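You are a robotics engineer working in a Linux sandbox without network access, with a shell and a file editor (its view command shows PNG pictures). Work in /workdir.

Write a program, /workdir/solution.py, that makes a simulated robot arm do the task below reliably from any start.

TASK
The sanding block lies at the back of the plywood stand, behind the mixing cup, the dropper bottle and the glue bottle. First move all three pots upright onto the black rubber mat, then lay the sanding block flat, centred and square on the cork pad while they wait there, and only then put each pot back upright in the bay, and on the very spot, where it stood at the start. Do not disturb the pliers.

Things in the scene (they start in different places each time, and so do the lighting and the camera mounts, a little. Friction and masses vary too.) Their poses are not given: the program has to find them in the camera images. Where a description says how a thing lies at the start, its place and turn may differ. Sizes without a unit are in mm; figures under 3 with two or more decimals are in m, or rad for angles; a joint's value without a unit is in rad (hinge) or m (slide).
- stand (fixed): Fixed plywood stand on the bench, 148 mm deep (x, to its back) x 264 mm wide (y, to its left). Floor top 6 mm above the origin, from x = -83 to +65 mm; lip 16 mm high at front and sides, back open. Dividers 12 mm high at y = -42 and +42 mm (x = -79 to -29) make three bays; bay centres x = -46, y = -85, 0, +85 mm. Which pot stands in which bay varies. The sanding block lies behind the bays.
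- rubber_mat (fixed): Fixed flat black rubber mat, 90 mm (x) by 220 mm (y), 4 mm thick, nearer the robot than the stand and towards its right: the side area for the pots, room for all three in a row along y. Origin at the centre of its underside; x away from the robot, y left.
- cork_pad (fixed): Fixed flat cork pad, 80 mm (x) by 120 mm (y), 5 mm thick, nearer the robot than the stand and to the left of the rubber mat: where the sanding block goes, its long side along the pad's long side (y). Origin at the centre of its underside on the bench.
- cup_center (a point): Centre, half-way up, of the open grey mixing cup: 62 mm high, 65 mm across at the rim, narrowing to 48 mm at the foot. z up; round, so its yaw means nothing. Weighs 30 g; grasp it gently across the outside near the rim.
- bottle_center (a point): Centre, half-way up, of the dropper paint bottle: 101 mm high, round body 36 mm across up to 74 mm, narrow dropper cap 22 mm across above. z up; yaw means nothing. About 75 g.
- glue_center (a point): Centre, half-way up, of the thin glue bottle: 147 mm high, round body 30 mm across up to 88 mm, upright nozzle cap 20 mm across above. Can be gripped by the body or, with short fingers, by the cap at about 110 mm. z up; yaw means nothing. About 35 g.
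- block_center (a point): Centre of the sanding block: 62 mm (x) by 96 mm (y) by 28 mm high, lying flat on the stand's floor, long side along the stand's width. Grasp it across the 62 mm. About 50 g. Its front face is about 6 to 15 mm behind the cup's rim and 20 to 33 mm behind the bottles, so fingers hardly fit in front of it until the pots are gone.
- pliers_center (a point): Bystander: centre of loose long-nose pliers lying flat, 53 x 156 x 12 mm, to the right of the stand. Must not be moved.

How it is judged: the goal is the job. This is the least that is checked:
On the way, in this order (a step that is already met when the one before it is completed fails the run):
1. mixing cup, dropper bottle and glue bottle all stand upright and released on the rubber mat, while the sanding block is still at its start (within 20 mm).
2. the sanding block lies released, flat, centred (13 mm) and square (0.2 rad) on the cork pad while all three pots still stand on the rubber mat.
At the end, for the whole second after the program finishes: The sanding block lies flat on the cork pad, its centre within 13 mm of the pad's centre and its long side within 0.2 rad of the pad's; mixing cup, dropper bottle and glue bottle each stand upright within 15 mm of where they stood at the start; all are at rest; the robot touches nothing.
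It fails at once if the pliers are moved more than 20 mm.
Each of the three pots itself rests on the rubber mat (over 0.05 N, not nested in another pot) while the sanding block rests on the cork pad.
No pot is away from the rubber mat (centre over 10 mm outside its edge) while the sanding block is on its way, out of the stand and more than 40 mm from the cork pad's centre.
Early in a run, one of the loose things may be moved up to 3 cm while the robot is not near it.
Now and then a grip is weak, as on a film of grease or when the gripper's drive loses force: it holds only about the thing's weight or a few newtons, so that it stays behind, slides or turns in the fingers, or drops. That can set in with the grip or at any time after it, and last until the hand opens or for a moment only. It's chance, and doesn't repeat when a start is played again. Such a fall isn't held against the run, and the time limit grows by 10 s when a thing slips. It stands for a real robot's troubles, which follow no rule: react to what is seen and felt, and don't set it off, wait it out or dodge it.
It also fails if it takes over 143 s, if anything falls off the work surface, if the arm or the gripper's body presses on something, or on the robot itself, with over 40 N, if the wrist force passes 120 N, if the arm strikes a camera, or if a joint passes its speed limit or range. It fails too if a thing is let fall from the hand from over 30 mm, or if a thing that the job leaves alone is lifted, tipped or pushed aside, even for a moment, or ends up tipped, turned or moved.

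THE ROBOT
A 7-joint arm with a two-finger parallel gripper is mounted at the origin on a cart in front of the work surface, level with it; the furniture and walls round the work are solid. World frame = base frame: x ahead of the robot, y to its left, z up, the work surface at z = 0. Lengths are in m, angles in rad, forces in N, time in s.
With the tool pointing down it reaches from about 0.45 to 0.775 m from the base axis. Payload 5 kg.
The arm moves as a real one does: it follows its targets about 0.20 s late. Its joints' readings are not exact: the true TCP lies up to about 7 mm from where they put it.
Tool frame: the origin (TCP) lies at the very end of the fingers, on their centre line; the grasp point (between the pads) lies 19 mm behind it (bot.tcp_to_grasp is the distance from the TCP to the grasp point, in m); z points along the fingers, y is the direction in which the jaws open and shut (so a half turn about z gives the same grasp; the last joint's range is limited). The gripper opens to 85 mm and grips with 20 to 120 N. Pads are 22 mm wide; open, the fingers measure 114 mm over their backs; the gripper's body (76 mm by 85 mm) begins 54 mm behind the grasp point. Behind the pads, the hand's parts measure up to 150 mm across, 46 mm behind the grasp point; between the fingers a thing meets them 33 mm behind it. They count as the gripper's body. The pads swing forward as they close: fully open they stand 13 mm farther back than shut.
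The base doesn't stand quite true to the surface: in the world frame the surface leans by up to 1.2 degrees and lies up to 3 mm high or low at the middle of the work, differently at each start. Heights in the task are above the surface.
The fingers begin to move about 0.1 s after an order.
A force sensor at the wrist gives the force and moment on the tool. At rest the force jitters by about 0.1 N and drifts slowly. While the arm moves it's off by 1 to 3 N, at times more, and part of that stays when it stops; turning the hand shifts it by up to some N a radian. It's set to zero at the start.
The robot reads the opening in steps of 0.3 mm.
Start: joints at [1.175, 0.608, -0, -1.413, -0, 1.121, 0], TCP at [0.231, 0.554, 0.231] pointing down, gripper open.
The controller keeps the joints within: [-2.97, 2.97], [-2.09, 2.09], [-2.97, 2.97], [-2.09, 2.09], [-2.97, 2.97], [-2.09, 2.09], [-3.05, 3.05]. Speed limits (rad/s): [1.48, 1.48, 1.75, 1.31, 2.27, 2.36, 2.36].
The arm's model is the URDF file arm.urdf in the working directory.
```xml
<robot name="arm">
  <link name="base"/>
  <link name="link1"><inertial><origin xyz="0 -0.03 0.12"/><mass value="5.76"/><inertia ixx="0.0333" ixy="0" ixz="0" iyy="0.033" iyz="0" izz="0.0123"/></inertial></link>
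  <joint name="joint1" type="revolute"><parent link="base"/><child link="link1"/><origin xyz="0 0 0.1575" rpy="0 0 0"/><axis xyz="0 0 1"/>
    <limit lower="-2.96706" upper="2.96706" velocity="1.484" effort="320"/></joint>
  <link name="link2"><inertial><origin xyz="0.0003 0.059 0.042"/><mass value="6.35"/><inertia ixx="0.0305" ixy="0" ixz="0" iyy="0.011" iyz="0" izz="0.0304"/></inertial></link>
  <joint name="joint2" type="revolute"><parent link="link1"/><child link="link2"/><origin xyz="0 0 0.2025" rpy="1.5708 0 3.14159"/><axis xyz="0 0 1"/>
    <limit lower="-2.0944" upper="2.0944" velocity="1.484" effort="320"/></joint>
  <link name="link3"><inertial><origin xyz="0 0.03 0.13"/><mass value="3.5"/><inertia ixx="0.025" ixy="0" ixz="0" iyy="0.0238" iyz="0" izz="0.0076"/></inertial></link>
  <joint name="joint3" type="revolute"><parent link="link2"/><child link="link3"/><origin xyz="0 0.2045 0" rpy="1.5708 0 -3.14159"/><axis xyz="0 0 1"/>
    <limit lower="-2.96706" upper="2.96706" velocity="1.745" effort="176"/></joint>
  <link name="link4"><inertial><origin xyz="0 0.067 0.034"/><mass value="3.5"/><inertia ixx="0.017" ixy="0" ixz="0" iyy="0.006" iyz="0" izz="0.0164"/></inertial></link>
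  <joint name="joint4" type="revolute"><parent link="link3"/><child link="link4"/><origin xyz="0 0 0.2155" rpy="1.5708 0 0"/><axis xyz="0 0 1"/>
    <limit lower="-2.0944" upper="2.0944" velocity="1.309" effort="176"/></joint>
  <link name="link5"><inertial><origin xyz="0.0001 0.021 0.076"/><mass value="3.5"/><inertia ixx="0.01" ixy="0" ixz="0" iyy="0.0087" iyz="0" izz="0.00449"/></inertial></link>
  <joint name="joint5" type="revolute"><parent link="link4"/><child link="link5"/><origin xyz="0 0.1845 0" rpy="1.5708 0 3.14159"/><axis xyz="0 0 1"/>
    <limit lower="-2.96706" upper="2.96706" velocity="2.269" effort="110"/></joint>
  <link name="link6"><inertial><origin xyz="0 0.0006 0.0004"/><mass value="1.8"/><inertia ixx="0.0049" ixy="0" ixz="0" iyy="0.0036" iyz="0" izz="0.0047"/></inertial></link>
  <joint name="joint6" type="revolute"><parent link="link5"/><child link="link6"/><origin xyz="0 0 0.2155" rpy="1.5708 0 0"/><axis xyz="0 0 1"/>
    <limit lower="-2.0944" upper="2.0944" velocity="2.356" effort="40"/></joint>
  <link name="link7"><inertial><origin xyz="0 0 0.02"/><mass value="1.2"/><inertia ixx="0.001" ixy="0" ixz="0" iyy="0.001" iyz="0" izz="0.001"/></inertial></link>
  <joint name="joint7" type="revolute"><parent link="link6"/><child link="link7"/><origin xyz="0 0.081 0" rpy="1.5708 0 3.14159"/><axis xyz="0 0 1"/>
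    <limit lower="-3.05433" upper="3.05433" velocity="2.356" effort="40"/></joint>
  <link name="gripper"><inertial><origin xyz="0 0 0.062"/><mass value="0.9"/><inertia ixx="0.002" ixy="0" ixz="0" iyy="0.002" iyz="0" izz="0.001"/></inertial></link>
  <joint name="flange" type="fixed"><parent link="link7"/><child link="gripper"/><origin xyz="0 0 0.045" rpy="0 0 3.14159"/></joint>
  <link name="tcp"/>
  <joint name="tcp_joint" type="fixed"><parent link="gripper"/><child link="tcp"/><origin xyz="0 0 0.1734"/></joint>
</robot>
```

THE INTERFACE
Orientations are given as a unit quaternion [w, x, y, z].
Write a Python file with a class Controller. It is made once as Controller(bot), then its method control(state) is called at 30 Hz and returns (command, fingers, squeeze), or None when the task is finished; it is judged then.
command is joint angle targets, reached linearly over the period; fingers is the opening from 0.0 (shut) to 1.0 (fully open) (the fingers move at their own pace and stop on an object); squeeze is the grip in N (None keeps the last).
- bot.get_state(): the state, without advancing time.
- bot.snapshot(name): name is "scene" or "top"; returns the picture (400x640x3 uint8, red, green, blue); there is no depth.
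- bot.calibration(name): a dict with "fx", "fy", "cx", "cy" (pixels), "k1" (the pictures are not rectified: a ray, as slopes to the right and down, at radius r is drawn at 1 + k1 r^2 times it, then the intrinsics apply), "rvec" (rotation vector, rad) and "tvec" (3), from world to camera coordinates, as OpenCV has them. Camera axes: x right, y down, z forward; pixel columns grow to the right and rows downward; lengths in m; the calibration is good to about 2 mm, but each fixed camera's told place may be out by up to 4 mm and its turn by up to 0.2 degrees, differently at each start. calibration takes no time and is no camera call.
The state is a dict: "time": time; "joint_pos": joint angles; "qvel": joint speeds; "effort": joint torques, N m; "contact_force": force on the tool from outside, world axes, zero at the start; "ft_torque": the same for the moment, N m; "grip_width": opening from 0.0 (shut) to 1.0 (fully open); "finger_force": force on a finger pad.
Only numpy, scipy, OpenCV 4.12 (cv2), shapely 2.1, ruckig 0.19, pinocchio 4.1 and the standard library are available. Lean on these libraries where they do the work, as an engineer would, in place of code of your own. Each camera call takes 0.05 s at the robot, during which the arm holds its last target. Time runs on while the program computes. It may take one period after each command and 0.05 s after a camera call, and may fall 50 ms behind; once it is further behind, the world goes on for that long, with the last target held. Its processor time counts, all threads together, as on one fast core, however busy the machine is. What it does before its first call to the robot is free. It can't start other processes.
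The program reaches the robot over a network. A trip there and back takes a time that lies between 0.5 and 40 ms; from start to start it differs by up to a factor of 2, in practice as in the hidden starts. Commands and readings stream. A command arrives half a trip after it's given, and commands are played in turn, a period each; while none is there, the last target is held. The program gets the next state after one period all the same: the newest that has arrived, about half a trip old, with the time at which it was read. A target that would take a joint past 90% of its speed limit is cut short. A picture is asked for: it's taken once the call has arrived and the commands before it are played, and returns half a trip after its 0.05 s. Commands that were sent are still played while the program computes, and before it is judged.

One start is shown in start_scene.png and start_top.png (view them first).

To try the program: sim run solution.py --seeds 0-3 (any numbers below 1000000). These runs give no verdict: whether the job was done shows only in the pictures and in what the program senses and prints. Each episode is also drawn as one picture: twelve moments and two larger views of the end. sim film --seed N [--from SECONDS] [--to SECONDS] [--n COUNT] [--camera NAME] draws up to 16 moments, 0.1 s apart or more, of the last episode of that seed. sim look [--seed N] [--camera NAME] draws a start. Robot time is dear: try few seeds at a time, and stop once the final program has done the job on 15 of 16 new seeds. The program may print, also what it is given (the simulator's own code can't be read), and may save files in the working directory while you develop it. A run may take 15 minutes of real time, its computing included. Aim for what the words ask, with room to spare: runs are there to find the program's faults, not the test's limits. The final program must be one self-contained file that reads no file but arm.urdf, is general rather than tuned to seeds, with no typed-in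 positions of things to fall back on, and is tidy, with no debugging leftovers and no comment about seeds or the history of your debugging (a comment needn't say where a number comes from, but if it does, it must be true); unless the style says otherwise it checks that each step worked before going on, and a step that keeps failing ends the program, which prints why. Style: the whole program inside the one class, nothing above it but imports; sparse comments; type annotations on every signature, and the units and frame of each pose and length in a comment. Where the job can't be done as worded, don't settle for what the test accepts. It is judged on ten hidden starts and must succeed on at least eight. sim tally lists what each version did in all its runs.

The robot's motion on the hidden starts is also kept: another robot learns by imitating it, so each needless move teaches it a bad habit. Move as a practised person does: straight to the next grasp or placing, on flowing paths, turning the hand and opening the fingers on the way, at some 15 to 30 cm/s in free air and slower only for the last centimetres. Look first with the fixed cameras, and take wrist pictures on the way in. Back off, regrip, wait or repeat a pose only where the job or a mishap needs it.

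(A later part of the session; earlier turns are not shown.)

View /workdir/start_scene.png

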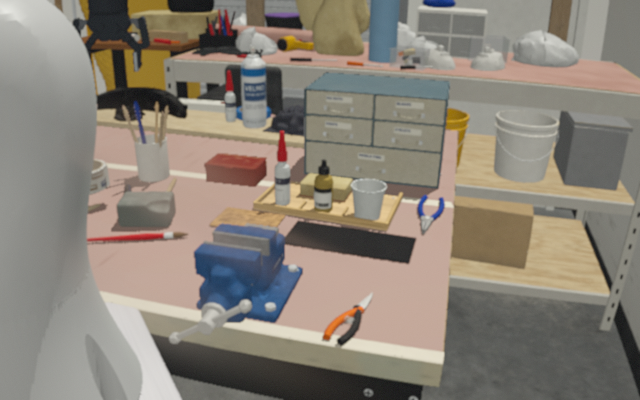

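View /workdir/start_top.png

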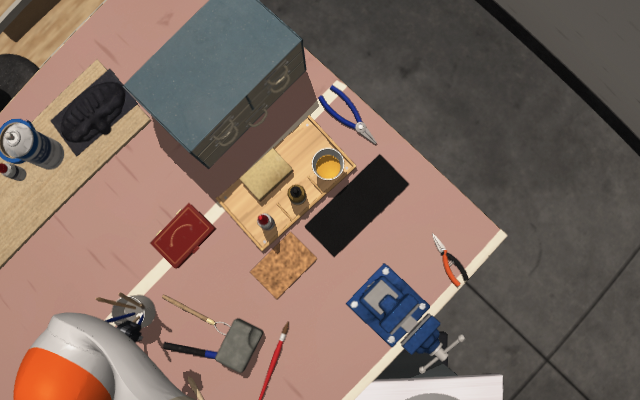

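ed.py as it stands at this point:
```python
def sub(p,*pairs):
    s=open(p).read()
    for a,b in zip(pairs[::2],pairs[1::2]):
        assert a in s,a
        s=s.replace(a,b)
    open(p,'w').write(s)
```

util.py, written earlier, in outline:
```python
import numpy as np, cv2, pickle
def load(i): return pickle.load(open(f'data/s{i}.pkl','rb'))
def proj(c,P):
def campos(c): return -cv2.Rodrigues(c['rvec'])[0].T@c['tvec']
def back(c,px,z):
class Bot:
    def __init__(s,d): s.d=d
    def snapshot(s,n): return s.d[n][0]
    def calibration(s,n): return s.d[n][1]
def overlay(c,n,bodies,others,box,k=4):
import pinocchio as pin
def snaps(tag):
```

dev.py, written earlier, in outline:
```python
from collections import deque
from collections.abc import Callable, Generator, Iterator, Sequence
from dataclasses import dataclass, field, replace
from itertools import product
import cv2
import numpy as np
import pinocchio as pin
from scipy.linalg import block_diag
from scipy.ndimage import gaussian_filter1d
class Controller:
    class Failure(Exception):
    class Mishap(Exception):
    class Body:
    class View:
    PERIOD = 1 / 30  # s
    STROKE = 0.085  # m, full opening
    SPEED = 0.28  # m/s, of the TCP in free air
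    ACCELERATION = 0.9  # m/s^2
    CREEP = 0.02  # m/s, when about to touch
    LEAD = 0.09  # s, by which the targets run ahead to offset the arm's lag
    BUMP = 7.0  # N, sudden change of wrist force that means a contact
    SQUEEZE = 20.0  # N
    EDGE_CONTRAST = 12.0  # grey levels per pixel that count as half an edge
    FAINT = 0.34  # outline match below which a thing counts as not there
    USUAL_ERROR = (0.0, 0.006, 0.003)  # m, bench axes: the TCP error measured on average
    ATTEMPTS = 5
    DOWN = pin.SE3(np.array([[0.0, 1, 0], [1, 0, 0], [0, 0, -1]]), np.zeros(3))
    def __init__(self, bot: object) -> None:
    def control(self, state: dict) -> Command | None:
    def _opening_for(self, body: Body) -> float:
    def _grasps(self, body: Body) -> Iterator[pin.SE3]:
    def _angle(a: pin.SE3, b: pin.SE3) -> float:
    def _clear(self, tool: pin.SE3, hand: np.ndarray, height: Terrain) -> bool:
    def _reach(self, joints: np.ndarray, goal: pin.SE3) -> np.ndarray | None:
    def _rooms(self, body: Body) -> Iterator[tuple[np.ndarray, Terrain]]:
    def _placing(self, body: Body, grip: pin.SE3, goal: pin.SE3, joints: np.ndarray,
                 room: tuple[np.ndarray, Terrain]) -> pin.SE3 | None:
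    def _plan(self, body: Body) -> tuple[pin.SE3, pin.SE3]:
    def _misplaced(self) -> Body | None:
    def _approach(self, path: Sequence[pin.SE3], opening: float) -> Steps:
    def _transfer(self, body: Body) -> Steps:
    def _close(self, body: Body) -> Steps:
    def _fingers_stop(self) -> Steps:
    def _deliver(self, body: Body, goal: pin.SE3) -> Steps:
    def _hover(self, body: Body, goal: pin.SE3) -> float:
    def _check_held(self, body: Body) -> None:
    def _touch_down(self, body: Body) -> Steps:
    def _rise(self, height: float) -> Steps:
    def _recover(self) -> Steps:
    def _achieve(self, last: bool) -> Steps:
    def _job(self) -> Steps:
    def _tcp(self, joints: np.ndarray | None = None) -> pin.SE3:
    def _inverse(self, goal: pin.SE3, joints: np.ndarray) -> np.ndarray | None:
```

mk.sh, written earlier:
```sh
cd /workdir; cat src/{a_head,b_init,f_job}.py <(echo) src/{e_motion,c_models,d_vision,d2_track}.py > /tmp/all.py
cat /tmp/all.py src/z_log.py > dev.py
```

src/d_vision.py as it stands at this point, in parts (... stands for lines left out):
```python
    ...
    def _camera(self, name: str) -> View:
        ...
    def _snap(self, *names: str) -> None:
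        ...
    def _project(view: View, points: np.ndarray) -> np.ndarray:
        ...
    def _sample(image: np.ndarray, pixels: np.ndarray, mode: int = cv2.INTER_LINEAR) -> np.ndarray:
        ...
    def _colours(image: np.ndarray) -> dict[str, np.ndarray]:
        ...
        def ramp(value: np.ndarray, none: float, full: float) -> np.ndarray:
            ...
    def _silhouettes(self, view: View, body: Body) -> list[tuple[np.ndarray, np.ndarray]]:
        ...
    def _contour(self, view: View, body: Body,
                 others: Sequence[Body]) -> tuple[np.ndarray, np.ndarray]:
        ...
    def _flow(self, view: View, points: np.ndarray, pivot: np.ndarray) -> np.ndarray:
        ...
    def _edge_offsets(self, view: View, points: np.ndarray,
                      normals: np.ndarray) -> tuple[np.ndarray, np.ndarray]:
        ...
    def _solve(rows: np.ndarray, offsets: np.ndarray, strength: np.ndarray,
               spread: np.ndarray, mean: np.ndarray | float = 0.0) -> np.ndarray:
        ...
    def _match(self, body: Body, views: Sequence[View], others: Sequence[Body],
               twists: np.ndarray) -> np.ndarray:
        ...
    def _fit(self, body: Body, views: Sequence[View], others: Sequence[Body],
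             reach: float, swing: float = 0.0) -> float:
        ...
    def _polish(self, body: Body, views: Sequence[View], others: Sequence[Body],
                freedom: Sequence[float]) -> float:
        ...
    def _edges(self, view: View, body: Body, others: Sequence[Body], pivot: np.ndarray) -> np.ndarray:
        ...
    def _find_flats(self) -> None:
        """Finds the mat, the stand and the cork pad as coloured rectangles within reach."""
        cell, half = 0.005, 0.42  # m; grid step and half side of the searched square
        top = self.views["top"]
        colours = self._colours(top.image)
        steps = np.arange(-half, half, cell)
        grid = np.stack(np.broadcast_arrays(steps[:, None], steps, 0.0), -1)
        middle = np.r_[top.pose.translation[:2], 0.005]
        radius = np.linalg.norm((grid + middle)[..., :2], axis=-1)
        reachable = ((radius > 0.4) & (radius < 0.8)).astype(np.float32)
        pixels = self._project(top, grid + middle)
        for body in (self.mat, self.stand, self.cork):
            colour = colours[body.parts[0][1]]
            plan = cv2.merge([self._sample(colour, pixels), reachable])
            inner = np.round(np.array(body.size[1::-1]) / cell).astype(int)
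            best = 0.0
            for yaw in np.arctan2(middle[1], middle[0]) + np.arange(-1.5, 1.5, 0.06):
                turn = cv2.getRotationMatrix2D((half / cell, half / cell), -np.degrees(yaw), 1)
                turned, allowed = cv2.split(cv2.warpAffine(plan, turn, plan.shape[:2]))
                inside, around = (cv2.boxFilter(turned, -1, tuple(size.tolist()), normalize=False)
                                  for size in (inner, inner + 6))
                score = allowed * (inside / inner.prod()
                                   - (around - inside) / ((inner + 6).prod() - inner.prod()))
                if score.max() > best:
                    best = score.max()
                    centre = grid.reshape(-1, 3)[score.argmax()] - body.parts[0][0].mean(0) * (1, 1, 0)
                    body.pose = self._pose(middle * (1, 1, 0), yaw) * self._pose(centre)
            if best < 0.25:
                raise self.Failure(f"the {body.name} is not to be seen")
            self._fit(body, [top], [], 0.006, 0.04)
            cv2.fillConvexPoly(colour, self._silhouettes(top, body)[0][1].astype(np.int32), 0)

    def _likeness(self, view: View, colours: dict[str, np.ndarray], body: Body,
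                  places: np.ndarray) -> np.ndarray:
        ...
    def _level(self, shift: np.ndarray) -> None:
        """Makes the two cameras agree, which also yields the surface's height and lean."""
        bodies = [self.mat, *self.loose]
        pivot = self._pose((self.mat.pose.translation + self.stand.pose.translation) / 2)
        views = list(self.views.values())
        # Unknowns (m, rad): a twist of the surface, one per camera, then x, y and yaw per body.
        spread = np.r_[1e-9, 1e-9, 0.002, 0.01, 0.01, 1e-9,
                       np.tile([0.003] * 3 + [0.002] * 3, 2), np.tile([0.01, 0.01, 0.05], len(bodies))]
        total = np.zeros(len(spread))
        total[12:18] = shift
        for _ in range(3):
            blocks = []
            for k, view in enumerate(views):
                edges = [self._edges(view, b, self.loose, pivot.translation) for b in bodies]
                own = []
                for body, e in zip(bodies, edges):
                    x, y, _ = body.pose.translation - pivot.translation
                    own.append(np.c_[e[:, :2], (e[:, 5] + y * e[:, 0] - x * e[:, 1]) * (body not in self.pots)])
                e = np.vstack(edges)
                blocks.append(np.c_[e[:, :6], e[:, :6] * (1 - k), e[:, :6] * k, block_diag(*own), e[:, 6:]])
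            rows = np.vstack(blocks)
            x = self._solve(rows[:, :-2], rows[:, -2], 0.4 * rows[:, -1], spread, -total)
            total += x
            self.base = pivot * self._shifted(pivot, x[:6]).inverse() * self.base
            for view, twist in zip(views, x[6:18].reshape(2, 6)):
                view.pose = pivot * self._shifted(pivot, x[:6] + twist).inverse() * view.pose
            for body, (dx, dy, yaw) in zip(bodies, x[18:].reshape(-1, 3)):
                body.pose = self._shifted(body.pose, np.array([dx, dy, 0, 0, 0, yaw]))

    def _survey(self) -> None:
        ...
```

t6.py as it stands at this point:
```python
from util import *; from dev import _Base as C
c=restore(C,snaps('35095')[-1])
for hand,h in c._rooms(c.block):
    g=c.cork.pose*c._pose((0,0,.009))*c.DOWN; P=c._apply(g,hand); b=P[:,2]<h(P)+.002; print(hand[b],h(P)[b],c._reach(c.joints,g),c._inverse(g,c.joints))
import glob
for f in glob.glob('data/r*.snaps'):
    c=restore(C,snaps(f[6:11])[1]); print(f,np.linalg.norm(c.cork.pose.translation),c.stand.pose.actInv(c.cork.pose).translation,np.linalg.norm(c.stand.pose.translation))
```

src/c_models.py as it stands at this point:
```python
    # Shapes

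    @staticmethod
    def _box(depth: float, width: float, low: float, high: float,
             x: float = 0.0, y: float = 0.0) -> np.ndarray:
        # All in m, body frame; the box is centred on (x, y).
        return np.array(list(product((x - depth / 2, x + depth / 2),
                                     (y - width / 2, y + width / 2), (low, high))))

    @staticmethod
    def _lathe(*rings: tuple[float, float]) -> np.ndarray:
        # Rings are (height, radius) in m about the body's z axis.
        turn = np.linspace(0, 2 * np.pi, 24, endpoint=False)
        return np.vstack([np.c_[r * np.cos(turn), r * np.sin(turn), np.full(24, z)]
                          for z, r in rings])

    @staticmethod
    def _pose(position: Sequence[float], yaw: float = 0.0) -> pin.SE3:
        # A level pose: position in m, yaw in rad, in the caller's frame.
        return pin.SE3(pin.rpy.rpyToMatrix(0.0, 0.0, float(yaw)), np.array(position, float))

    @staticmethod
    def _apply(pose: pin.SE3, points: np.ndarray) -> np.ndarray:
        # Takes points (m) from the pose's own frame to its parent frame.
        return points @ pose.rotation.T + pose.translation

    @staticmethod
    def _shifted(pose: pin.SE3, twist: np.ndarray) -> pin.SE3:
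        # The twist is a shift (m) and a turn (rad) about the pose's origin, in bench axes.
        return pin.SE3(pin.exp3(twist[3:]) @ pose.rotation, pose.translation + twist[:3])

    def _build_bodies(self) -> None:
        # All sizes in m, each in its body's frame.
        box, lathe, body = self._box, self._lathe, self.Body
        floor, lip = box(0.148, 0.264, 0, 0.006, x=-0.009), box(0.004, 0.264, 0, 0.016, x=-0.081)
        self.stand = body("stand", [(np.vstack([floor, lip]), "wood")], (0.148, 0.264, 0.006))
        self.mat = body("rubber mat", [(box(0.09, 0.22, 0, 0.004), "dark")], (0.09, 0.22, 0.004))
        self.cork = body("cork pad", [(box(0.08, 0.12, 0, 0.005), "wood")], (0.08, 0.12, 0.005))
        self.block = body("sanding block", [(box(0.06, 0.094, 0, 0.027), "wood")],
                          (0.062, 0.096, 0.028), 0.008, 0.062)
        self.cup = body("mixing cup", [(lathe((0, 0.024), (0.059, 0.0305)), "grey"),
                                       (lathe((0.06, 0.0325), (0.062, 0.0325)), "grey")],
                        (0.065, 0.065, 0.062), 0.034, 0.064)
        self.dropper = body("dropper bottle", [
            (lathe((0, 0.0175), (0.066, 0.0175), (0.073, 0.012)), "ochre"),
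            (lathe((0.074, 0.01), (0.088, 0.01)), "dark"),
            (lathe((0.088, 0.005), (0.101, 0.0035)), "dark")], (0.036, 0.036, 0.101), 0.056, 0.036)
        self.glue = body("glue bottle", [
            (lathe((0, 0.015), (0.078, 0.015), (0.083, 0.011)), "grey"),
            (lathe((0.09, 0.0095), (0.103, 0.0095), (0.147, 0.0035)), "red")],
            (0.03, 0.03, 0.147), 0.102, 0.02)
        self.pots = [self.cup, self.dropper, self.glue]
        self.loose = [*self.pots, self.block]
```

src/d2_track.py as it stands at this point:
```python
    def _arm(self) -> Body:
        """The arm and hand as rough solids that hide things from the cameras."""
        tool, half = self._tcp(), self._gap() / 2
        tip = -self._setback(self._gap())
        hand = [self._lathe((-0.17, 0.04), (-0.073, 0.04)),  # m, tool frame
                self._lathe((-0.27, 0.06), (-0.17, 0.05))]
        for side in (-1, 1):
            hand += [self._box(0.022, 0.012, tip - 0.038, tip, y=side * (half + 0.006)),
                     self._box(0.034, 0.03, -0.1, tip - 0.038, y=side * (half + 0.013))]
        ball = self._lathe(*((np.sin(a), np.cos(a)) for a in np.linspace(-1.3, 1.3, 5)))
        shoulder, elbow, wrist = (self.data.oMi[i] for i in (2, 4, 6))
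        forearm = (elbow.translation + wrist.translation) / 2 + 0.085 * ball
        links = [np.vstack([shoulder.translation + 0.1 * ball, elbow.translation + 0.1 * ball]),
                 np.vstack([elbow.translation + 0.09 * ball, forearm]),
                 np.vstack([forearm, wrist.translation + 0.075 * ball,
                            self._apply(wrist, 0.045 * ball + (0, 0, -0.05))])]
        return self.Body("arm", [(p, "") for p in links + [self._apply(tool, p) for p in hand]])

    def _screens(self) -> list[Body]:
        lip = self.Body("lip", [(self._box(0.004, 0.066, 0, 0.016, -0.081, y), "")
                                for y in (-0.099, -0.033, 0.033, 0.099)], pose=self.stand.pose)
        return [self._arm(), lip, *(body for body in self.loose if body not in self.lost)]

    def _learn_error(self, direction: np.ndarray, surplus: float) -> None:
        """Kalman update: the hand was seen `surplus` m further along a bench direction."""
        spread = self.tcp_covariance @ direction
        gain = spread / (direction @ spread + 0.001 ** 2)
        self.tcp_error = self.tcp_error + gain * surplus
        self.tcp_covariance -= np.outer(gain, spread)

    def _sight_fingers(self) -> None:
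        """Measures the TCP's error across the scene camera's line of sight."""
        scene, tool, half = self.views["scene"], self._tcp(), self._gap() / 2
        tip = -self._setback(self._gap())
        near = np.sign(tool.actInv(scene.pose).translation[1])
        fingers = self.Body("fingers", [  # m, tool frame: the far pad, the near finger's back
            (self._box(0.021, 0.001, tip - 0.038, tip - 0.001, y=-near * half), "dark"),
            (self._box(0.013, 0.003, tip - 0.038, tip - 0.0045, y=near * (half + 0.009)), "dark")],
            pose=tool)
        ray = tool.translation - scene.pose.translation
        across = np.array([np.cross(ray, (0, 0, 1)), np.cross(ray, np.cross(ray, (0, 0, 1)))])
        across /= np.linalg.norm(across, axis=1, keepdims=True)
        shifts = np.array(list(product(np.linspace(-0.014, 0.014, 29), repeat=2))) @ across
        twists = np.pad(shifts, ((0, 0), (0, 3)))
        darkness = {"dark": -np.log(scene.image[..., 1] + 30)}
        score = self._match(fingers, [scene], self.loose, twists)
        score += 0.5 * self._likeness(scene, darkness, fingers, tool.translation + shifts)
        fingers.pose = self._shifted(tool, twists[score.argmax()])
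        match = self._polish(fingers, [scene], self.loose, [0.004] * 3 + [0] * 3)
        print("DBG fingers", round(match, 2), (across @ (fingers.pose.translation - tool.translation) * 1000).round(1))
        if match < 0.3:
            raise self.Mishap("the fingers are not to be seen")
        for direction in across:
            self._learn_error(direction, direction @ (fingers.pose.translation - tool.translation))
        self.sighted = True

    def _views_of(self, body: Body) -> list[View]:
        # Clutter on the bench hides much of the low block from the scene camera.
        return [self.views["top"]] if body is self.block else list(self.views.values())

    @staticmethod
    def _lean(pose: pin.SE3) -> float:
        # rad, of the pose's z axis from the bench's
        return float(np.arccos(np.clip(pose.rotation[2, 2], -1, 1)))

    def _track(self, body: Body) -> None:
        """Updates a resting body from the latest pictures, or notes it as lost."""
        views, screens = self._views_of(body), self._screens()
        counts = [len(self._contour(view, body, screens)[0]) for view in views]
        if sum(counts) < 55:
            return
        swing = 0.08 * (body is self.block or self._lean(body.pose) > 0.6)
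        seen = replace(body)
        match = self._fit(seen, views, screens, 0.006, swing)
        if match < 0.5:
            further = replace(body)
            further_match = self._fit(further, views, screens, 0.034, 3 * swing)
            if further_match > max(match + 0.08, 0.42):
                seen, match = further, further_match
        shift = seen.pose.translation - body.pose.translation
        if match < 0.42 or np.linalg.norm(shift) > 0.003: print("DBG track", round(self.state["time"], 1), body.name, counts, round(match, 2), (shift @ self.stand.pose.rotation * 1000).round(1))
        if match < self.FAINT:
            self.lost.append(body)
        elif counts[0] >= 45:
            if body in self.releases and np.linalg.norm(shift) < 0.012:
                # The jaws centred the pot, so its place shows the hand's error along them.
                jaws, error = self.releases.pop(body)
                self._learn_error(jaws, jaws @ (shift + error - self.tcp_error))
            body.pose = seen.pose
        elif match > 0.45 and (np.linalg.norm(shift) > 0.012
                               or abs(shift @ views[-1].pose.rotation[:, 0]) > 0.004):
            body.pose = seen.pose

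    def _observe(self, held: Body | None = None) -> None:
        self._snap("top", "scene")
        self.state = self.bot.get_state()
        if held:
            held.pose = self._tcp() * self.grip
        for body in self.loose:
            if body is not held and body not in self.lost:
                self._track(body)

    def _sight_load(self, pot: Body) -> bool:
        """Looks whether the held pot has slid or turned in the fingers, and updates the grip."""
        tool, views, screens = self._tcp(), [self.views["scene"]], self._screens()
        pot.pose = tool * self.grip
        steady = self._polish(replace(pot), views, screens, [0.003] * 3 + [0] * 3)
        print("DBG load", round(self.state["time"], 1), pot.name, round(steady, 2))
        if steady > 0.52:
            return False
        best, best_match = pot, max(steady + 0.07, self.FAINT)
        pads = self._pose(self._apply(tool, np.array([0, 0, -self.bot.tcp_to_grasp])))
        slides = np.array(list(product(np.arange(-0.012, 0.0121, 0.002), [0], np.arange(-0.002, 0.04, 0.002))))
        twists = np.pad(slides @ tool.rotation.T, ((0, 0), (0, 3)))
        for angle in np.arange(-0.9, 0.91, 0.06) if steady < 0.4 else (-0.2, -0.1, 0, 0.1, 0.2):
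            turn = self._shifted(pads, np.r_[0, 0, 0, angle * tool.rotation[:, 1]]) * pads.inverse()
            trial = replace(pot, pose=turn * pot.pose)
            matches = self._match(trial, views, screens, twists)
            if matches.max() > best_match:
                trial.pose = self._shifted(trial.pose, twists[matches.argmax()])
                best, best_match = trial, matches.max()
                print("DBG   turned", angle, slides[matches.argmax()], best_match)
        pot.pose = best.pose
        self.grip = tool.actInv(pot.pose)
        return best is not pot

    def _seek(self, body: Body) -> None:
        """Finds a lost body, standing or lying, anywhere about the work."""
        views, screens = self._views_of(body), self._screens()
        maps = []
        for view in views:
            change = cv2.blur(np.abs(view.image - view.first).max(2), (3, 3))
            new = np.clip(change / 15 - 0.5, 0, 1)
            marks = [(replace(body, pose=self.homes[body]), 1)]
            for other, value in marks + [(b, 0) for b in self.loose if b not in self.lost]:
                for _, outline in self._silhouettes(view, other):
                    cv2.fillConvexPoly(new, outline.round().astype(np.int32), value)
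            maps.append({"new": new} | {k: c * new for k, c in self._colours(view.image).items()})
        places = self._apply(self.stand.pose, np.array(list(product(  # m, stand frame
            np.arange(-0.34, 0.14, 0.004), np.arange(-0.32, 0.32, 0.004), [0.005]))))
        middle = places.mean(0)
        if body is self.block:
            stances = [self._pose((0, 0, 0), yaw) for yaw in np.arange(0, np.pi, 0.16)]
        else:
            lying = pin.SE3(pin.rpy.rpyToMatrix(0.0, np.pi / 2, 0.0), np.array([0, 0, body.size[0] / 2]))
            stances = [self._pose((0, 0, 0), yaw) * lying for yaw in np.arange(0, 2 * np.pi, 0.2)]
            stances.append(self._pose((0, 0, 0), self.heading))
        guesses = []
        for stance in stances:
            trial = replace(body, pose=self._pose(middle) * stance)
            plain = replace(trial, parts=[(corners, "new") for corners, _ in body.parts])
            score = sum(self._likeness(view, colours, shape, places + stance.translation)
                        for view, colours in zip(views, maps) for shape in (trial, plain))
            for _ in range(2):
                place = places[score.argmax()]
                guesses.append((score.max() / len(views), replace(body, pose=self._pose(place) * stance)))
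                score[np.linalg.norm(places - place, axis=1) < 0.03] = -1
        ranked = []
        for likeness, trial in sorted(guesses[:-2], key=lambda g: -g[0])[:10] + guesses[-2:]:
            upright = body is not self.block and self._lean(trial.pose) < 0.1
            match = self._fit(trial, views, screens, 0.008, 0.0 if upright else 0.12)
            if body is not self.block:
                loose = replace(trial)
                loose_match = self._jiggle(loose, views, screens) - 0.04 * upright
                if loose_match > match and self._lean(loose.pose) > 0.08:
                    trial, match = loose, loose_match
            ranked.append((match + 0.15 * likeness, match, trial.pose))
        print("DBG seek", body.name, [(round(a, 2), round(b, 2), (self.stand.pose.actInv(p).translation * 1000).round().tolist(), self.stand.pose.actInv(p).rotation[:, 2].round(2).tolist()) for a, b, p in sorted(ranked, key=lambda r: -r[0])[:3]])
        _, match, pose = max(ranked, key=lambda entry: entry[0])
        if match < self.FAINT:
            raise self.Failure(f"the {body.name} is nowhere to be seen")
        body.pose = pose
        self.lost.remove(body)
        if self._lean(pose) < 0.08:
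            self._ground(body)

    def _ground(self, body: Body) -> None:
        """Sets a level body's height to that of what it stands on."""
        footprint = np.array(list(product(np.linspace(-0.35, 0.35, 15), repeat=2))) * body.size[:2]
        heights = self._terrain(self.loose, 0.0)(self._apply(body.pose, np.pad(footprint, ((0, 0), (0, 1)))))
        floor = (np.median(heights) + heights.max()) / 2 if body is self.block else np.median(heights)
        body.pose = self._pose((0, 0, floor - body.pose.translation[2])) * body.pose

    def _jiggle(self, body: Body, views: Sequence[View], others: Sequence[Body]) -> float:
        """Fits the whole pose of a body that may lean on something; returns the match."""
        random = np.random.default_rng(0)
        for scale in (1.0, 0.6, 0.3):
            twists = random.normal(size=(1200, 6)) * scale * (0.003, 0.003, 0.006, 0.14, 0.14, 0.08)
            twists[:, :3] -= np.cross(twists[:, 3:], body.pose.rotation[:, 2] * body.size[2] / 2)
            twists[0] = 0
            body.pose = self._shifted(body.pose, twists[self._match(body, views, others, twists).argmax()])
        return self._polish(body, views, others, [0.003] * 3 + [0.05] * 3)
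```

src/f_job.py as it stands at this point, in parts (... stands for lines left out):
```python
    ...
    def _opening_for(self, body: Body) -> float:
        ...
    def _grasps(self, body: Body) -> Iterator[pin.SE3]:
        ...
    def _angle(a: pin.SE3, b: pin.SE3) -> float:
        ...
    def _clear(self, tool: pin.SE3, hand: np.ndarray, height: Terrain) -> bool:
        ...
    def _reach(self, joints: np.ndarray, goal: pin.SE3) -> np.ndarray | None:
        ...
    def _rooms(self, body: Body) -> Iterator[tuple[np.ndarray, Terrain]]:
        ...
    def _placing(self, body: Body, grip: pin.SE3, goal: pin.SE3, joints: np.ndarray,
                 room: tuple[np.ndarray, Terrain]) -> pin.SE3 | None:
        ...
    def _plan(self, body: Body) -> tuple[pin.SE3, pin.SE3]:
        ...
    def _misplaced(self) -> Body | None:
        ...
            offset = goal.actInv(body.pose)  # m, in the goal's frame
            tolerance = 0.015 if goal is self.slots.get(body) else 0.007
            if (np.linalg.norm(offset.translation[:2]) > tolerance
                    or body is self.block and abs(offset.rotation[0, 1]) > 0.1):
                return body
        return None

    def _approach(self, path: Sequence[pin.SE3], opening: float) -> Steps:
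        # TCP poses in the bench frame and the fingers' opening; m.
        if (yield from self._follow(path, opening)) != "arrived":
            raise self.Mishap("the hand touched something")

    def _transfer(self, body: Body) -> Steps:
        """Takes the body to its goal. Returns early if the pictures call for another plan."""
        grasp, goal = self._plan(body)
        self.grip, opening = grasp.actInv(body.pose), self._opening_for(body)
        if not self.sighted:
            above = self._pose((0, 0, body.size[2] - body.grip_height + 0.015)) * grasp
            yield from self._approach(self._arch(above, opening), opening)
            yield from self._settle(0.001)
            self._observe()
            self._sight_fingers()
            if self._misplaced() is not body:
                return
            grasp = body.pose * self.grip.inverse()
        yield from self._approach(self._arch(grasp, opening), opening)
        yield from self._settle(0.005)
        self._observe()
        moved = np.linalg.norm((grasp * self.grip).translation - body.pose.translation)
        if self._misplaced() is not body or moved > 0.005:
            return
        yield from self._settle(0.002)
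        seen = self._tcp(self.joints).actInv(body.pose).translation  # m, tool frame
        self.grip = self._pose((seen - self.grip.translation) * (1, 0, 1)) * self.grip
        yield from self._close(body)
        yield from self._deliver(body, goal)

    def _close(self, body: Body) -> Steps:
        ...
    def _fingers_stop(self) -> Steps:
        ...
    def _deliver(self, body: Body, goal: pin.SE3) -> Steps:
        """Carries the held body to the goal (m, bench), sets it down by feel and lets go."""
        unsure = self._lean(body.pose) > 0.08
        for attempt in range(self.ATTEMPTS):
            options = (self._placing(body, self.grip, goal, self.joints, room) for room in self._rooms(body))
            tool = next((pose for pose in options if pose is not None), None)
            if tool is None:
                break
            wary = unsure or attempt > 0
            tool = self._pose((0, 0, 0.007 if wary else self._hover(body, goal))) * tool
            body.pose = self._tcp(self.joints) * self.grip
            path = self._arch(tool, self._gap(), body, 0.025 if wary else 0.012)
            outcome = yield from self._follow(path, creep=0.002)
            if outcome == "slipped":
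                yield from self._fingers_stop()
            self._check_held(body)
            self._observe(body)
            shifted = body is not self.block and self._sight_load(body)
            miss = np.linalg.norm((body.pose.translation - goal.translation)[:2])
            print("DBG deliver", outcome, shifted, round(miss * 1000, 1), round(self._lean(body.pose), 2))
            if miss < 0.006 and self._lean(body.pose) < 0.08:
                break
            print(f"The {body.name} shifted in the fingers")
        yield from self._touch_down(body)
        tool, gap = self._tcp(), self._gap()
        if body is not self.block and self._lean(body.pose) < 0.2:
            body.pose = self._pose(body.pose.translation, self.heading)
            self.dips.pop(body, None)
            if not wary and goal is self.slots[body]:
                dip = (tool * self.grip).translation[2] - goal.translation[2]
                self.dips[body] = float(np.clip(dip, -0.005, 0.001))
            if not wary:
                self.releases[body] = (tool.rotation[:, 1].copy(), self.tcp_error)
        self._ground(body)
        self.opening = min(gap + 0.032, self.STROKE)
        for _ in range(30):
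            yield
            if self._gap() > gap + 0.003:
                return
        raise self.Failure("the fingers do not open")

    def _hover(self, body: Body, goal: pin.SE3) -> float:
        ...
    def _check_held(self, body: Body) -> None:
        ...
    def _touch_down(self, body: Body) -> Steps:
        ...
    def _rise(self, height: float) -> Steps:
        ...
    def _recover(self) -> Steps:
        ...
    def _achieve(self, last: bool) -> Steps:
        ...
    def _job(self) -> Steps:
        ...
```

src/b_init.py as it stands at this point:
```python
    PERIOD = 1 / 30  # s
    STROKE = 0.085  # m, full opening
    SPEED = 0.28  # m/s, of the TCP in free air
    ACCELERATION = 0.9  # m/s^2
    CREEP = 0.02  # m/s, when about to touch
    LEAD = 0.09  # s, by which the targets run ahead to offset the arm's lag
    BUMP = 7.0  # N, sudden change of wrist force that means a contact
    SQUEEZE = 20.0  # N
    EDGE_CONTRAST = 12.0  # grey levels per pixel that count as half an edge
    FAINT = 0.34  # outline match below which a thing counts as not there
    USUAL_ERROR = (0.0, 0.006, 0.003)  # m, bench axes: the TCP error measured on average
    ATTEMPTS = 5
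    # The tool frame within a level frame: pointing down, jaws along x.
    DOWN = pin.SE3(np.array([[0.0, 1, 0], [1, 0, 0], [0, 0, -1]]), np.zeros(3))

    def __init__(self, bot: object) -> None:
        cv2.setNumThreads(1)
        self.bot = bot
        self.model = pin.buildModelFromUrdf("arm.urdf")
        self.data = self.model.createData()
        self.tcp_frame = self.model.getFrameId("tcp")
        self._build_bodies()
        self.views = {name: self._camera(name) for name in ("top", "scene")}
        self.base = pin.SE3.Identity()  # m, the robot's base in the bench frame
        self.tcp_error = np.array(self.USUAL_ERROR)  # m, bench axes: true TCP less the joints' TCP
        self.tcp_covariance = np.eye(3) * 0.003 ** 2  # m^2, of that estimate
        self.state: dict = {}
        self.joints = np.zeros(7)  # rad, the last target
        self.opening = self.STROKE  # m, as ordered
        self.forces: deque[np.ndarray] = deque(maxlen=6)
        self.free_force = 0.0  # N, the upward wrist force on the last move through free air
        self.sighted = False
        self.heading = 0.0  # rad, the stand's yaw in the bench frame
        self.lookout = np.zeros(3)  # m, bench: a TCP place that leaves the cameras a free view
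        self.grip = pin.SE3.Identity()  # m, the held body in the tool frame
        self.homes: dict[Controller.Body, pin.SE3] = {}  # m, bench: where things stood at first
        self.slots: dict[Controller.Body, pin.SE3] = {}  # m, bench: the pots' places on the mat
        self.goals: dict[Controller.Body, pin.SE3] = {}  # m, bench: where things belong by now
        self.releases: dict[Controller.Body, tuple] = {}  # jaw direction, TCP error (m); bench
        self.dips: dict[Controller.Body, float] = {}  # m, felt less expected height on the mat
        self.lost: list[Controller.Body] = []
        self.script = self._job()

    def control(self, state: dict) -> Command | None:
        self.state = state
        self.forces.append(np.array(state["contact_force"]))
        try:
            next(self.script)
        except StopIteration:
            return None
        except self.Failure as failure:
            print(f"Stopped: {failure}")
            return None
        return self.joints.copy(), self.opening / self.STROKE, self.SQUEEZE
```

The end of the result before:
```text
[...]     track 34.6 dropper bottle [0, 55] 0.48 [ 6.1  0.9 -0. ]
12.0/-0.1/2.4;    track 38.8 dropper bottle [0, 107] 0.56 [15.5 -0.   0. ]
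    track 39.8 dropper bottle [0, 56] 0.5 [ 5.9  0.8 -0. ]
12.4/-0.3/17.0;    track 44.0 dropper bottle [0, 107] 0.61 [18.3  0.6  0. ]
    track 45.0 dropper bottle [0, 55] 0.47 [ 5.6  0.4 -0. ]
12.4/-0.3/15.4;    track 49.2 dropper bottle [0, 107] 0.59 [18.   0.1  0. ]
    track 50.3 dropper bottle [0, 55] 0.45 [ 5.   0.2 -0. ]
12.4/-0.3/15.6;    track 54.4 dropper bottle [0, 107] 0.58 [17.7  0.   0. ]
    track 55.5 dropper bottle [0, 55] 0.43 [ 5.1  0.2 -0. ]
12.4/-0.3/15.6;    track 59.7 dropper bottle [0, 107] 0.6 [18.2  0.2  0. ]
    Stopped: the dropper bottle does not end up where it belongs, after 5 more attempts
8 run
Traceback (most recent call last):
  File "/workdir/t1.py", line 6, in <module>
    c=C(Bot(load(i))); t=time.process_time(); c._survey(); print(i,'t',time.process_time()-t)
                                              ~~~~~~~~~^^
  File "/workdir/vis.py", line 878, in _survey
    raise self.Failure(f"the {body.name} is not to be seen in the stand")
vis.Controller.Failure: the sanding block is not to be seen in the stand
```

```bash
cd /workdir; python3 - <<'E'
from ed import sub
sub('src/d_vision.py','''grid.reshape(-1, 3)[score.argmax()] - body.parts[0][0].mean(0) * (1, 1, 0)''','''grid.reshape(-1, 3)[score.argmax()] - (offset, 0, 0)''',
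'''            best = 0.0
''','''            offset = body.parts[0][0][:, 0].max() - body.size[0] / 2  # m, origin to middle
            best = 0.0
''')
E
bash mk.sh; cat > t7.py <<'E'
from util import *; from dev import _Base as C; import glob
from dataclasses import replace
for f in sorted(glob.glob('data/r*.snaps')):
    s=snaps(f[6:11])[0]
    c=C(Bot({k:(s['img'][k],s['cam'][k][0]) for k in s['cam']})); c._survey()
    o=f[6:11]+' up%s'%(c.stand.pose.rotation.T@c.base.rotation[:,2]*1000)[:2].round()
    for b in c.loose+[c.cork,c.mat]:
        q=replace(b); m=c._fit(q,[c.views['scene']],c.loose,.01); 
        o+=' |%s %s %.2f'%(b.name[:3],(c.stand.pose.actInv(b.pose).translation[:2]*1000).round(),c._match(b,[c.views['top']],c.loose,np.zeros((1,6)))[0])
        if b in c.pots: o+=' %.2f %.0f'%(m,(q.pose.translation-b.pose.translation)@c.stand.pose.rotation[:,0]*1000)
    print(o)
E
OMP_NUM_THREADS=1 python3 t7.py
```

```text
08198 up[-13.  10.] |mix [-49.  -3.] 0.68 0.49 4 |dro [-48. -90.] 0.71 0.60 -2 |glu [-49.  84.] 0.65 0.58 1 |san [29. -2.] 0.62 |cor [-133.  111.] 0.52 |rub [-148.  -91.] 0.85
14938 up[-3.  5.] |mix [-50.  85.] 0.68 0.46 12 |dro [-49. -89.] 0.65 0.60 1 |glu [-49.  -3.] 0.64 0.61 6 |san [30. -9.] 0.56 |cor [-131.  110.] 0.53 |rub [-148.  -92.] 0.84
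17828 up[-8.  9.] |mix [-47. -83.] 0.63 0.47 3 |dro [-48.  87.] 0.67 0.59 -1 |glu [-50.   1.] 0.65 0.56 0 |san [ 25. -10.] 0.60 |cor [-133.  134.] 0.50 |rub [-146.  -96.] 0.84
21142 up[-16.  -3.] |mix [-51.  84.] 0.68 0.54 4 |dro [-48.  -6.] 0.73 0.60 -3 |glu [-47. -90.] 0.71 0.65 2 |san [29.  7.] 0.62 |cor [-137.  127.] 0.60 |rub [-146. -103.] 0.86
28443 up[1. 6.] |mix [-51.  84.] 0.66 0.52 6 |dro [-47.   1.] 0.73 0.60 -2 |glu [-51. -89.] 0.69 0.67 3 |san [29. 17.] 0.54 |cor [-132.  122.] 0.60 |rub [-148.  -76.] 0.86
35095 up[-19.   3.] |mix [-50.  82.] 0.67 0.50 7 |dro [-49.   0.] 0.73 0.58 -4 |glu [-47. -88.] 0.71 0.61 -2 |san [27. -5.] 0.58 |cor [-136.  123.] 0.55 |rub [-144.  -89.] 0.86
39243 up[-2.  8.] |mix [-49.   5.] 0.67 0.51 11 |dro [-49. -81.] 0.73 0.61 2 |glu [-49.  91.] 0.67 0.64 3 |san [31.  4.] 0.62 |cor [-135.  131.] 0.57 |rub [-146.  -75.] 0.85
48598 up[-10.  -5.] |mix [-46.  84.] 0.70 0.45 3 |dro [-49.  -2.] 0.70 0.56 -1 |glu [-47. -86.] 0.66 0.55 2 |san [ 29. -18.] 0.66 |cor [-136.  122.] 0.52 |rub [-144.  -89.] 0.86
50754 up[-13.   6.] |mix [-50.  -3.] 0.61 0.52 8 |dro [-49.  85.] 0.67 0.64 -0 |glu [-49. -84.] 0.67 0.65 -1 |san [ 29. -20.] 0.54 |cor [-132.  136.] 0.52 |rub [-149.  -73.] 0.84
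53657 up[-12.   7.] |mix [-50. -85.] 0.64 0.57 14 |dro [-48.  89.] 0.71 0.67 -0 |glu [-50.   0.] 0.69 0.65 4 |san [ 26. -13.] 0.65 |cor [-136.  136.] 0.52 |rub [-150.  -87.] 0.86
53875 up[-22.   4.] |mix [-48.   3.] 0.67 0.49 2 |dro [-48. -82.] 0.74 0.61 -3 |glu [-49.  88.] 0.68 0.63 4 |san [29. -2.] 0.56 |cor [-132.  125.] 0.61 |rub [-146.  -90.] 0.87
54374 up[-9. -6.] |mix [-47.   0.] 0.65 0.53 3 |dro [-46. -86.] 0.72 0.57 1 |glu [-48.  84.] 0.65 0.60 -1 |san [29. 13.] 0.55 |cor [-130.  126.] 0.58 |rub [-148.  -73.] 0.85
64303 up[-5. -7.] |mix [-51.  84.] 0.66 0.52 5 |dro [-50. -83.] 0.72 0.66 0 |glu [-50.   1.] 0.68 0.62 -1 |san [29. 10.] 0.54 |cor [-133.  116.] 0.63 |rub [-149.  -87.] 0.85
73636 up[-21.   7.] |mix [-48.  88.] 0.53 0.50 5 |dro [-48. -91.] 0.67 0.61 6 |glu [-51.  -5.] 0.66 0.60 4 |san [ 29. -20.] 0.60 |cor [-134.  112.] 0.60 |rub [-144.  -85.] 0.84
76691 up[ -3. -11.] |mix [-49.  83.] 0.60 0.53 -1 |dro [-47. -84.] 0.72 0.63 -4 |glu [-47.   1.] 0.70 0.61 -0 |san [28. 13.] 0.53 |cor [-131.  129.] 0.51 |rub [-146.  -95.] 0.86
85305 up[-7.  3.] |mix [-46.  -1.] 0.69 0.52 3 |dro [-48.  84.] 0.71 0.61 -4 |glu [-45. -87.] 0.71 0.64 -4 |san [31.  5.] 0.65 |cor [-136.  119.] 0.54 |rub [-142.  -79.] 0.86
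88811 up[-6.  8.] |mix [-51. -88.] 0.68 0.51 13 |dro [-48.  83.] 0.69 0.61 3 |glu [-48.   0.] 0.64 0.59 2 |san [29. 18.] 0.57 |cor [-134.  133.] 0.59 |rub [-145.  -75.] 0.86
90682 up[-5.  8.] |mix [-49. -85.] 0.63 0.54 9 |dro [-49.  85.] 0.69 0.68 1 |glu [-50.  -5.] 0.66 0.63 6 |san [ 25. -10.] 0.57 |cor [-134.  131.] 0.57 |rub [-147.  -99.] 0.84
```

```bash
cd /workdir; cat > t8.py <<'E'
from util import *; from dev import _Base as C; import glob
acc={}
for f in sorted(glob.glob('data/r*.snaps')):
  S=snaps(f[6:11]); s=S[0]
  c=C(Bot({k:(s['img'][k],s['cam'][k][0]) for k in s['cam']})); c._survey()
  for phase in (0,1):
    if phase:
        k=[x for x in S if np.linalg.norm(x['poses']['sanding block'][:3,3]-S[1]['poses']['sanding block'][:3,3])>.1] if len(S)>12 else []
        if not k: continue
        s=S[[id(x) for x in S].index(id(k[0]))-1]; c.bot.d={k:(s['img'][k],0) for k in s['img']}; c._snap('top','scene')
        for b in c.pots: b.pose=pin.SE3(s['poses'][b.name]); c._fit(b,[c.views['top']],[],.014)
    v=c.views['scene']
    for b in c.pots:
        d=b.pose.translation-v.pose.translation; d/=np.linalg.norm(d); r=np.cross(d,[0,0,1]); r/=np.linalg.norm(r)
        a=np.arange(-.04,.04,.00025); h=np.arange(.16,-.02,-.00025)
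        P=b.pose.translation+a[None,:,None]*r+h[:,None,None]*np.array([0,0,1]); m=c._project(v,P).astype('f')
        im=cv2.remap(v.image,m,None,cv2.INTER_CUBIC)
        Q,_=c._contour(v,b,[]); n=np.cross(r,[0,0,1]); e=v.pose.translation; Q=e+(Q-e)*(((b.pose.translation-e)@n)/((Q-e)@n))[:,None]-b.pose.translation
        acc.setdefault((b.name,phase),[]).append((im,np.c_[(Q@r+.04)/.00025,(.16-Q[:,2])/.00025]))
R=[]
for k in sorted(acc):
    o=np.mean([x[0] for x in acc[k]],0).clip(0,255).astype('uint8')[...,::-1].copy()
    for p in acc[k][0][1]: cv2.circle(o,(int(p[0]),int(p[1])),1,(0,255,0),-1)
    R.append(o)
cv2.imwrite('pics/A.png',np.hstack(R))
E
OMP_NUM_THREADS=1 python3 t8.py
```

View /workdir/pics/A.png

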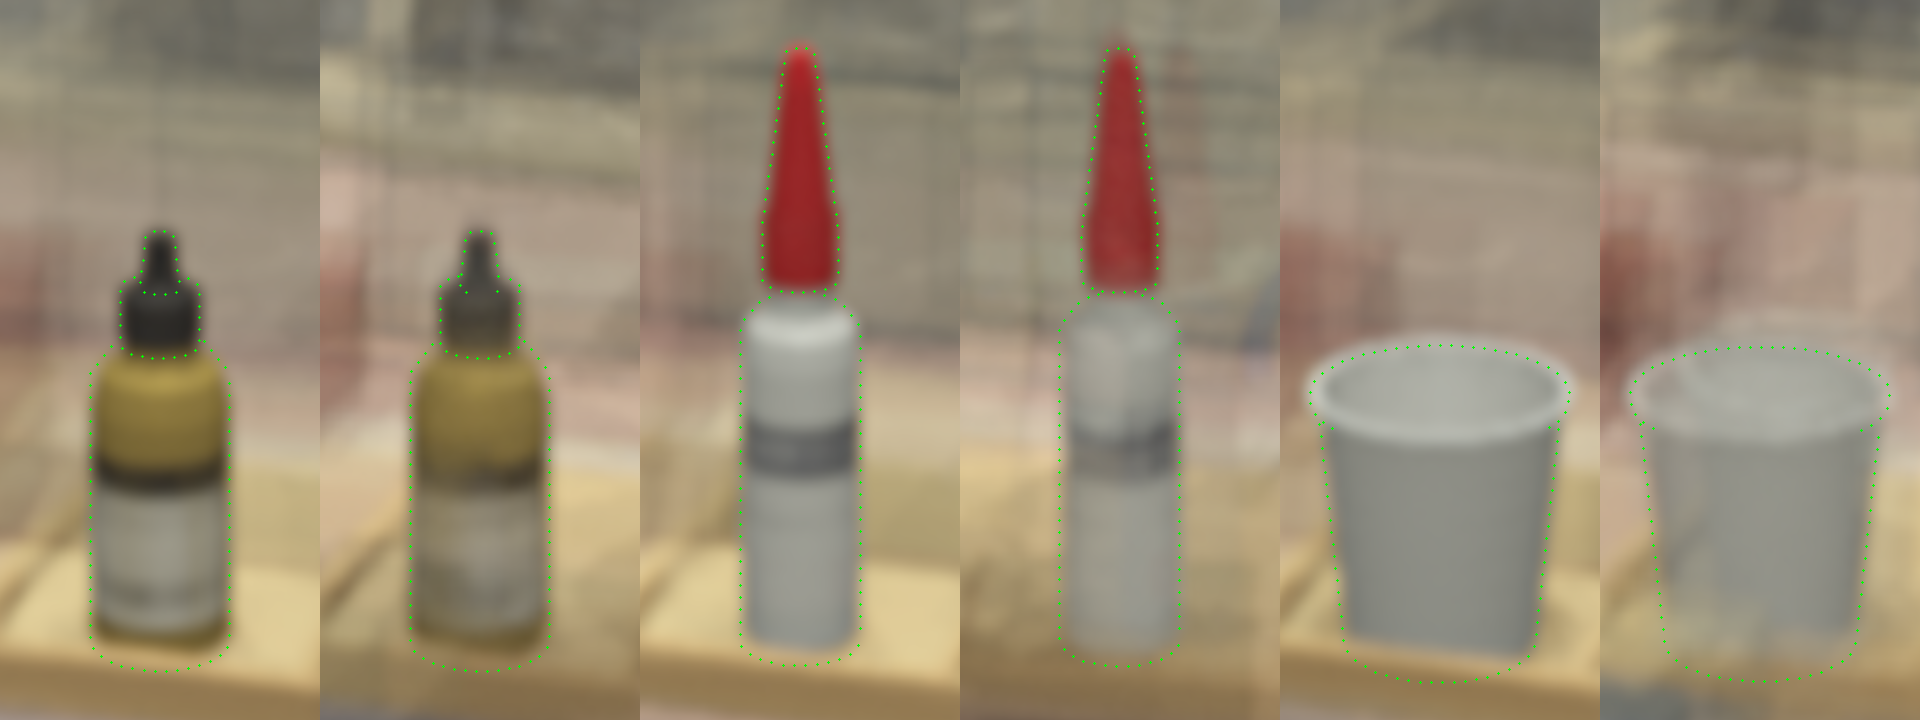

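```bash
cd /workdir; python3 - <<'E'
from ed import sub
sub('src/c_models.py','lathe((0, 0.024), (0.059, 0.0305))','lathe((0, 0.0235), (0.06, 0.0305))','lathe((0.06, 0.0325), (0.062, 0.0325))','lathe((0.061, 0.033), (0.063, 0.033))')
sub('src/d2_track.py','''    def _screens(self) -> list[Body]:
''','''    def _screens(self) -> list[Body]:
        """What on the bench can hide a thing from the cameras."""
''','[self._arm(), lip,','[lip,',', self._screens()',', [self._arm(), *self._screens()]',
'''        elif match > 0.45 and (np.linalg.norm(shift) > 0.012
                               or abs(shift @ views[-1].pose.rotation[:, 0]) > 0.004):
            body.pose = seen.pose
''','''        elif match > 0.42:
            # The scene camera alone can tell that a pot has moved, but not well enough where to.
            sideways = np.cross((0, 0, 1), body.pose.translation - views[-1].pose.translation)
            if np.linalg.norm(shift) > 0.013 or abs(shift @ sideways) > 0.005 * np.linalg.norm(sideways):
                self.lost.append(body)
''','''        if sum(counts) < 55:''','''        if sum(counts) < 50:''')
sub('src/f_job.py','''        self._observe()
        for body in self.lost[:]:''','''        self.lost.clear()
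        self._observe()
        for body in self.lost[:]:''',
'''    def _approach(self, path: Sequence[pin.SE3], opening: float) -> Steps:
        # TCP poses in the bench frame and the fingers' opening; m.
        if (yield from self._follow(path, opening)) != "arrived":''','''    def _approach(self, goal: pin.SE3, opening: float, creep: float = 0.0) -> Steps:
        # The TCP's goal in the bench frame, the fingers' opening and the slow last stretch; m.
        if (yield from self._follow(self._arch(goal, opening), opening, creep)) != "arrived":''',
'self._approach(self._arch(above, opening), opening)','self._approach(above, opening)',
'self._approach(self._arch(grasp, opening), opening)','self._approach(grasp, opening, 0.025 * (body in self.strays))',
'unsure = self._lean(body.pose) > 0.08\n','unsure = body in self.strays\n        self.strays.discard(body)\n')
sub('src/b_init.py','        self.lost:','        self.strays: set[Controller.Body] = set()  # found again after a mishap\n        self.lost:')
sub('src/d_vision.py','self._edges(view, b, self.loose, pivot','self._edges(view, b, self._screens(), pivot')
# a dropped thing always gets the full search
sub('src/f_job.py','''        self.lost.clear()
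        self._observe()''','''        self._observe()''')
sub('src/d2_track.py','''        self.lost.remove(body)
''','''        self.lost.remove(body)
        self.strays.add(body)
        self.releases.pop(body, None)
''')
E
bash mk.sh; OMP_NUM_THREADS=1 python3 t7.py; python3 - <<'E'
from util import *; import glob
for f in sorted(glob.glob('data/r*.snaps')):
    S=snaps(f[6:11])
    if len(S)<12: continue
    def cen(s):
        im=s['img']['scene'].astype(int)[170:260,385:470]; m=(im[...,2]-im[...,0]>40)&(im[...,2]-im[...,1]>30); return np.argwhere(m).mean(0)
    print(f,(cen(S[len(S)*5//9])-cen(S[0])).round(1))
E
```

```text
08198 up[-15.  10.] |mix [-49.  -4.] 0.64 0.50 2 |dro [-48. -90.] 0.70 0.60 -1 |glu [-49.  84.] 0.65 0.58 0 |san [29. -2.] 0.63 |cor [-134.  111.] 0.52 |rub [-148.  -91.] 0.85
14938 up[-6.  5.] |mix [-50.  85.] 0.64 0.45 9 |dro [-50. -89.] 0.67 0.60 3 |glu [-49.  -3.] 0.64 0.61 6 |san [30. -9.] 0.56 |cor [-131.  110.] 0.53 |rub [-148.  -92.] 0.84
17828 up[-10.   9.] |mix [-49. -83.] 0.61 0.48 4 |dro [-48.  87.] 0.67 0.59 0 |glu [-50.   1.] 0.65 0.56 0 |san [ 25. -10.] 0.60 |cor [-134.  133.] 0.50 |rub [-146.  -96.] 0.84
21142 up[-17.  -4.] |mix [-52.  83.] 0.65 0.54 5 |dro [-48.  -6.] 0.73 0.60 -3 |glu [-47. -90.] 0.71 0.65 3 |san [28.  7.] 0.62 |cor [-137.  127.] 0.60 |rub [-146. -103.] 0.86
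28443 up[-0.  5.] |mix [-52.  83.] 0.63 0.50 5 |dro [-47.   1.] 0.73 0.60 -2 |glu [-50. -89.] 0.69 0.67 3 |san [29. 17.] 0.54 |cor [-132.  122.] 0.60 |rub [-148.  -76.] 0.86
35095 up[-19.   3.] |mix [-50.  82.] 0.63 0.52 4 |dro [-49.   0.] 0.73 0.57 -4 |glu [-47. -88.] 0.71 0.61 -2 |san [27. -5.] 0.58 |cor [-136.  123.] 0.55 |rub [-144.  -89.] 0.86
39243 up[-0.  9.] |mix [-47.   5.] 0.63 0.50 4 |dro [-49. -81.] 0.73 0.60 1 |glu [-49.  91.] 0.67 0.64 2 |san [31.  4.] 0.62 |cor [-135.  131.] 0.57 |rub [-146.  -75.] 0.85
48598 up[-11.  -7.] |mix [-46.  85.] 0.67 0.45 2 |dro [-49.  -2.] 0.69 0.56 -1 |glu [-47. -86.] 0.66 0.55 2 |san [ 29. -18.] 0.66 |cor [-136.  121.] 0.52 |rub [-144.  -89.] 0.86
50754 up[-12.   5.] |mix [-48.  -3.] 0.57 0.53 5 |dro [-49.  85.] 0.66 0.64 0 |glu [-49. -84.] 0.67 0.65 -1 |san [ 29. -20.] 0.54 |cor [-132.  136.] 0.53 |rub [-149.  -73.] 0.84
53657 up[-16.   8.] |mix [-51. -86.] 0.60 0.57 13 |dro [-49.  88.] 0.70 0.67 1 |glu [-51.  -0.] 0.68 0.66 5 |san [ 26. -13.] 0.65 |cor [-137.  135.] 0.52 |rub [-150.  -88.] 0.86
53875 up[-25.   4.] |mix [-50.   2.] 0.62 0.48 3 |dro [-48. -82.] 0.75 0.61 -2 |glu [-50.  88.] 0.68 0.63 5 |san [29. -2.] 0.56 |cor [-132.  125.] 0.61 |rub [-146.  -90.] 0.87
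54374 up[-12.  -7.] |mix [-47.   0.] 0.65 0.53 2 |dro [-47. -86.] 0.71 0.57 2 |glu [-48.  84.] 0.65 0.60 1 |san [29. 13.] 0.55 |cor [-130.  127.] 0.58 |rub [-148.  -73.] 0.84
64303 up[-7. -8.] |mix [-51.  84.] 0.65 0.53 5 |dro [-51. -83.] 0.72 0.66 1 |glu [-50.   0.] 0.67 0.61 -1 |san [29. 10.] 0.54 |cor [-133.  116.] 0.63 |rub [-149.  -87.] 0.85
73636 up[-22.   7.] |mix [-52.  85.] 0.63 0.51 8 |dro [-48. -91.] 0.67 0.60 7 |glu [-51.  -5.] 0.66 0.59 1 |san [ 29. -20.] 0.60 |cor [-134.  112.] 0.60 |rub [-144.  -86.] 0.84
76691 up[ -4. -13.] |mix [-50.  83.] 0.57 0.50 -2 |dro [-47. -84.] 0.72 0.63 -4 |glu [-48.   1.] 0.70 0.60 -0 |san [28. 13.] 0.54 |cor [-131.  129.] 0.51 |rub [-146.  -95.] 0.86
85305 up[-10.   3.] |mix [-47.  -2.] 0.65 0.51 1 |dro [-49.  84.] 0.72 0.62 -3 |glu [-46. -87.] 0.71 0.64 -4 |san [31.  5.] 0.66 |cor [-136.  119.] 0.54 |rub [-142.  -79.] 0.86
88811 up[-4.  7.] |mix [-51. -88.] 0.65 0.49 7 |dro [-47.  83.] 0.69 0.61 2 |glu [-48.   0.] 0.64 0.59 1 |san [29. 18.] 0.58 |cor [-134.  133.] 0.60 |rub [-145.  -75.] 0.86
90682 up[-8.  9.] |mix [-51. -85.] 0.60 0.56 9 |dro [-49.  85.] 0.69 0.68 2 |glu [-51.  -4.] 0.66 0.63 3 |san [25. -9.] 0.57 |cor [-134.  132.] 0.57 |rub [-147.  -98.] 0.84
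data/r14938.snaps [-0.1  0.1]
data/r17828.snaps [-0.1  0. ]
data/r21142.snaps [0. 0.]
data/r28443.snaps [-0.1 -0. ]
data/r35095.snaps [ 0.  -0.1]
data/r48598.snaps [0.1 8.2]
data/r85305.snaps [-0.3  1.3]
data/r90682.snaps [-0.1  0.1]
```

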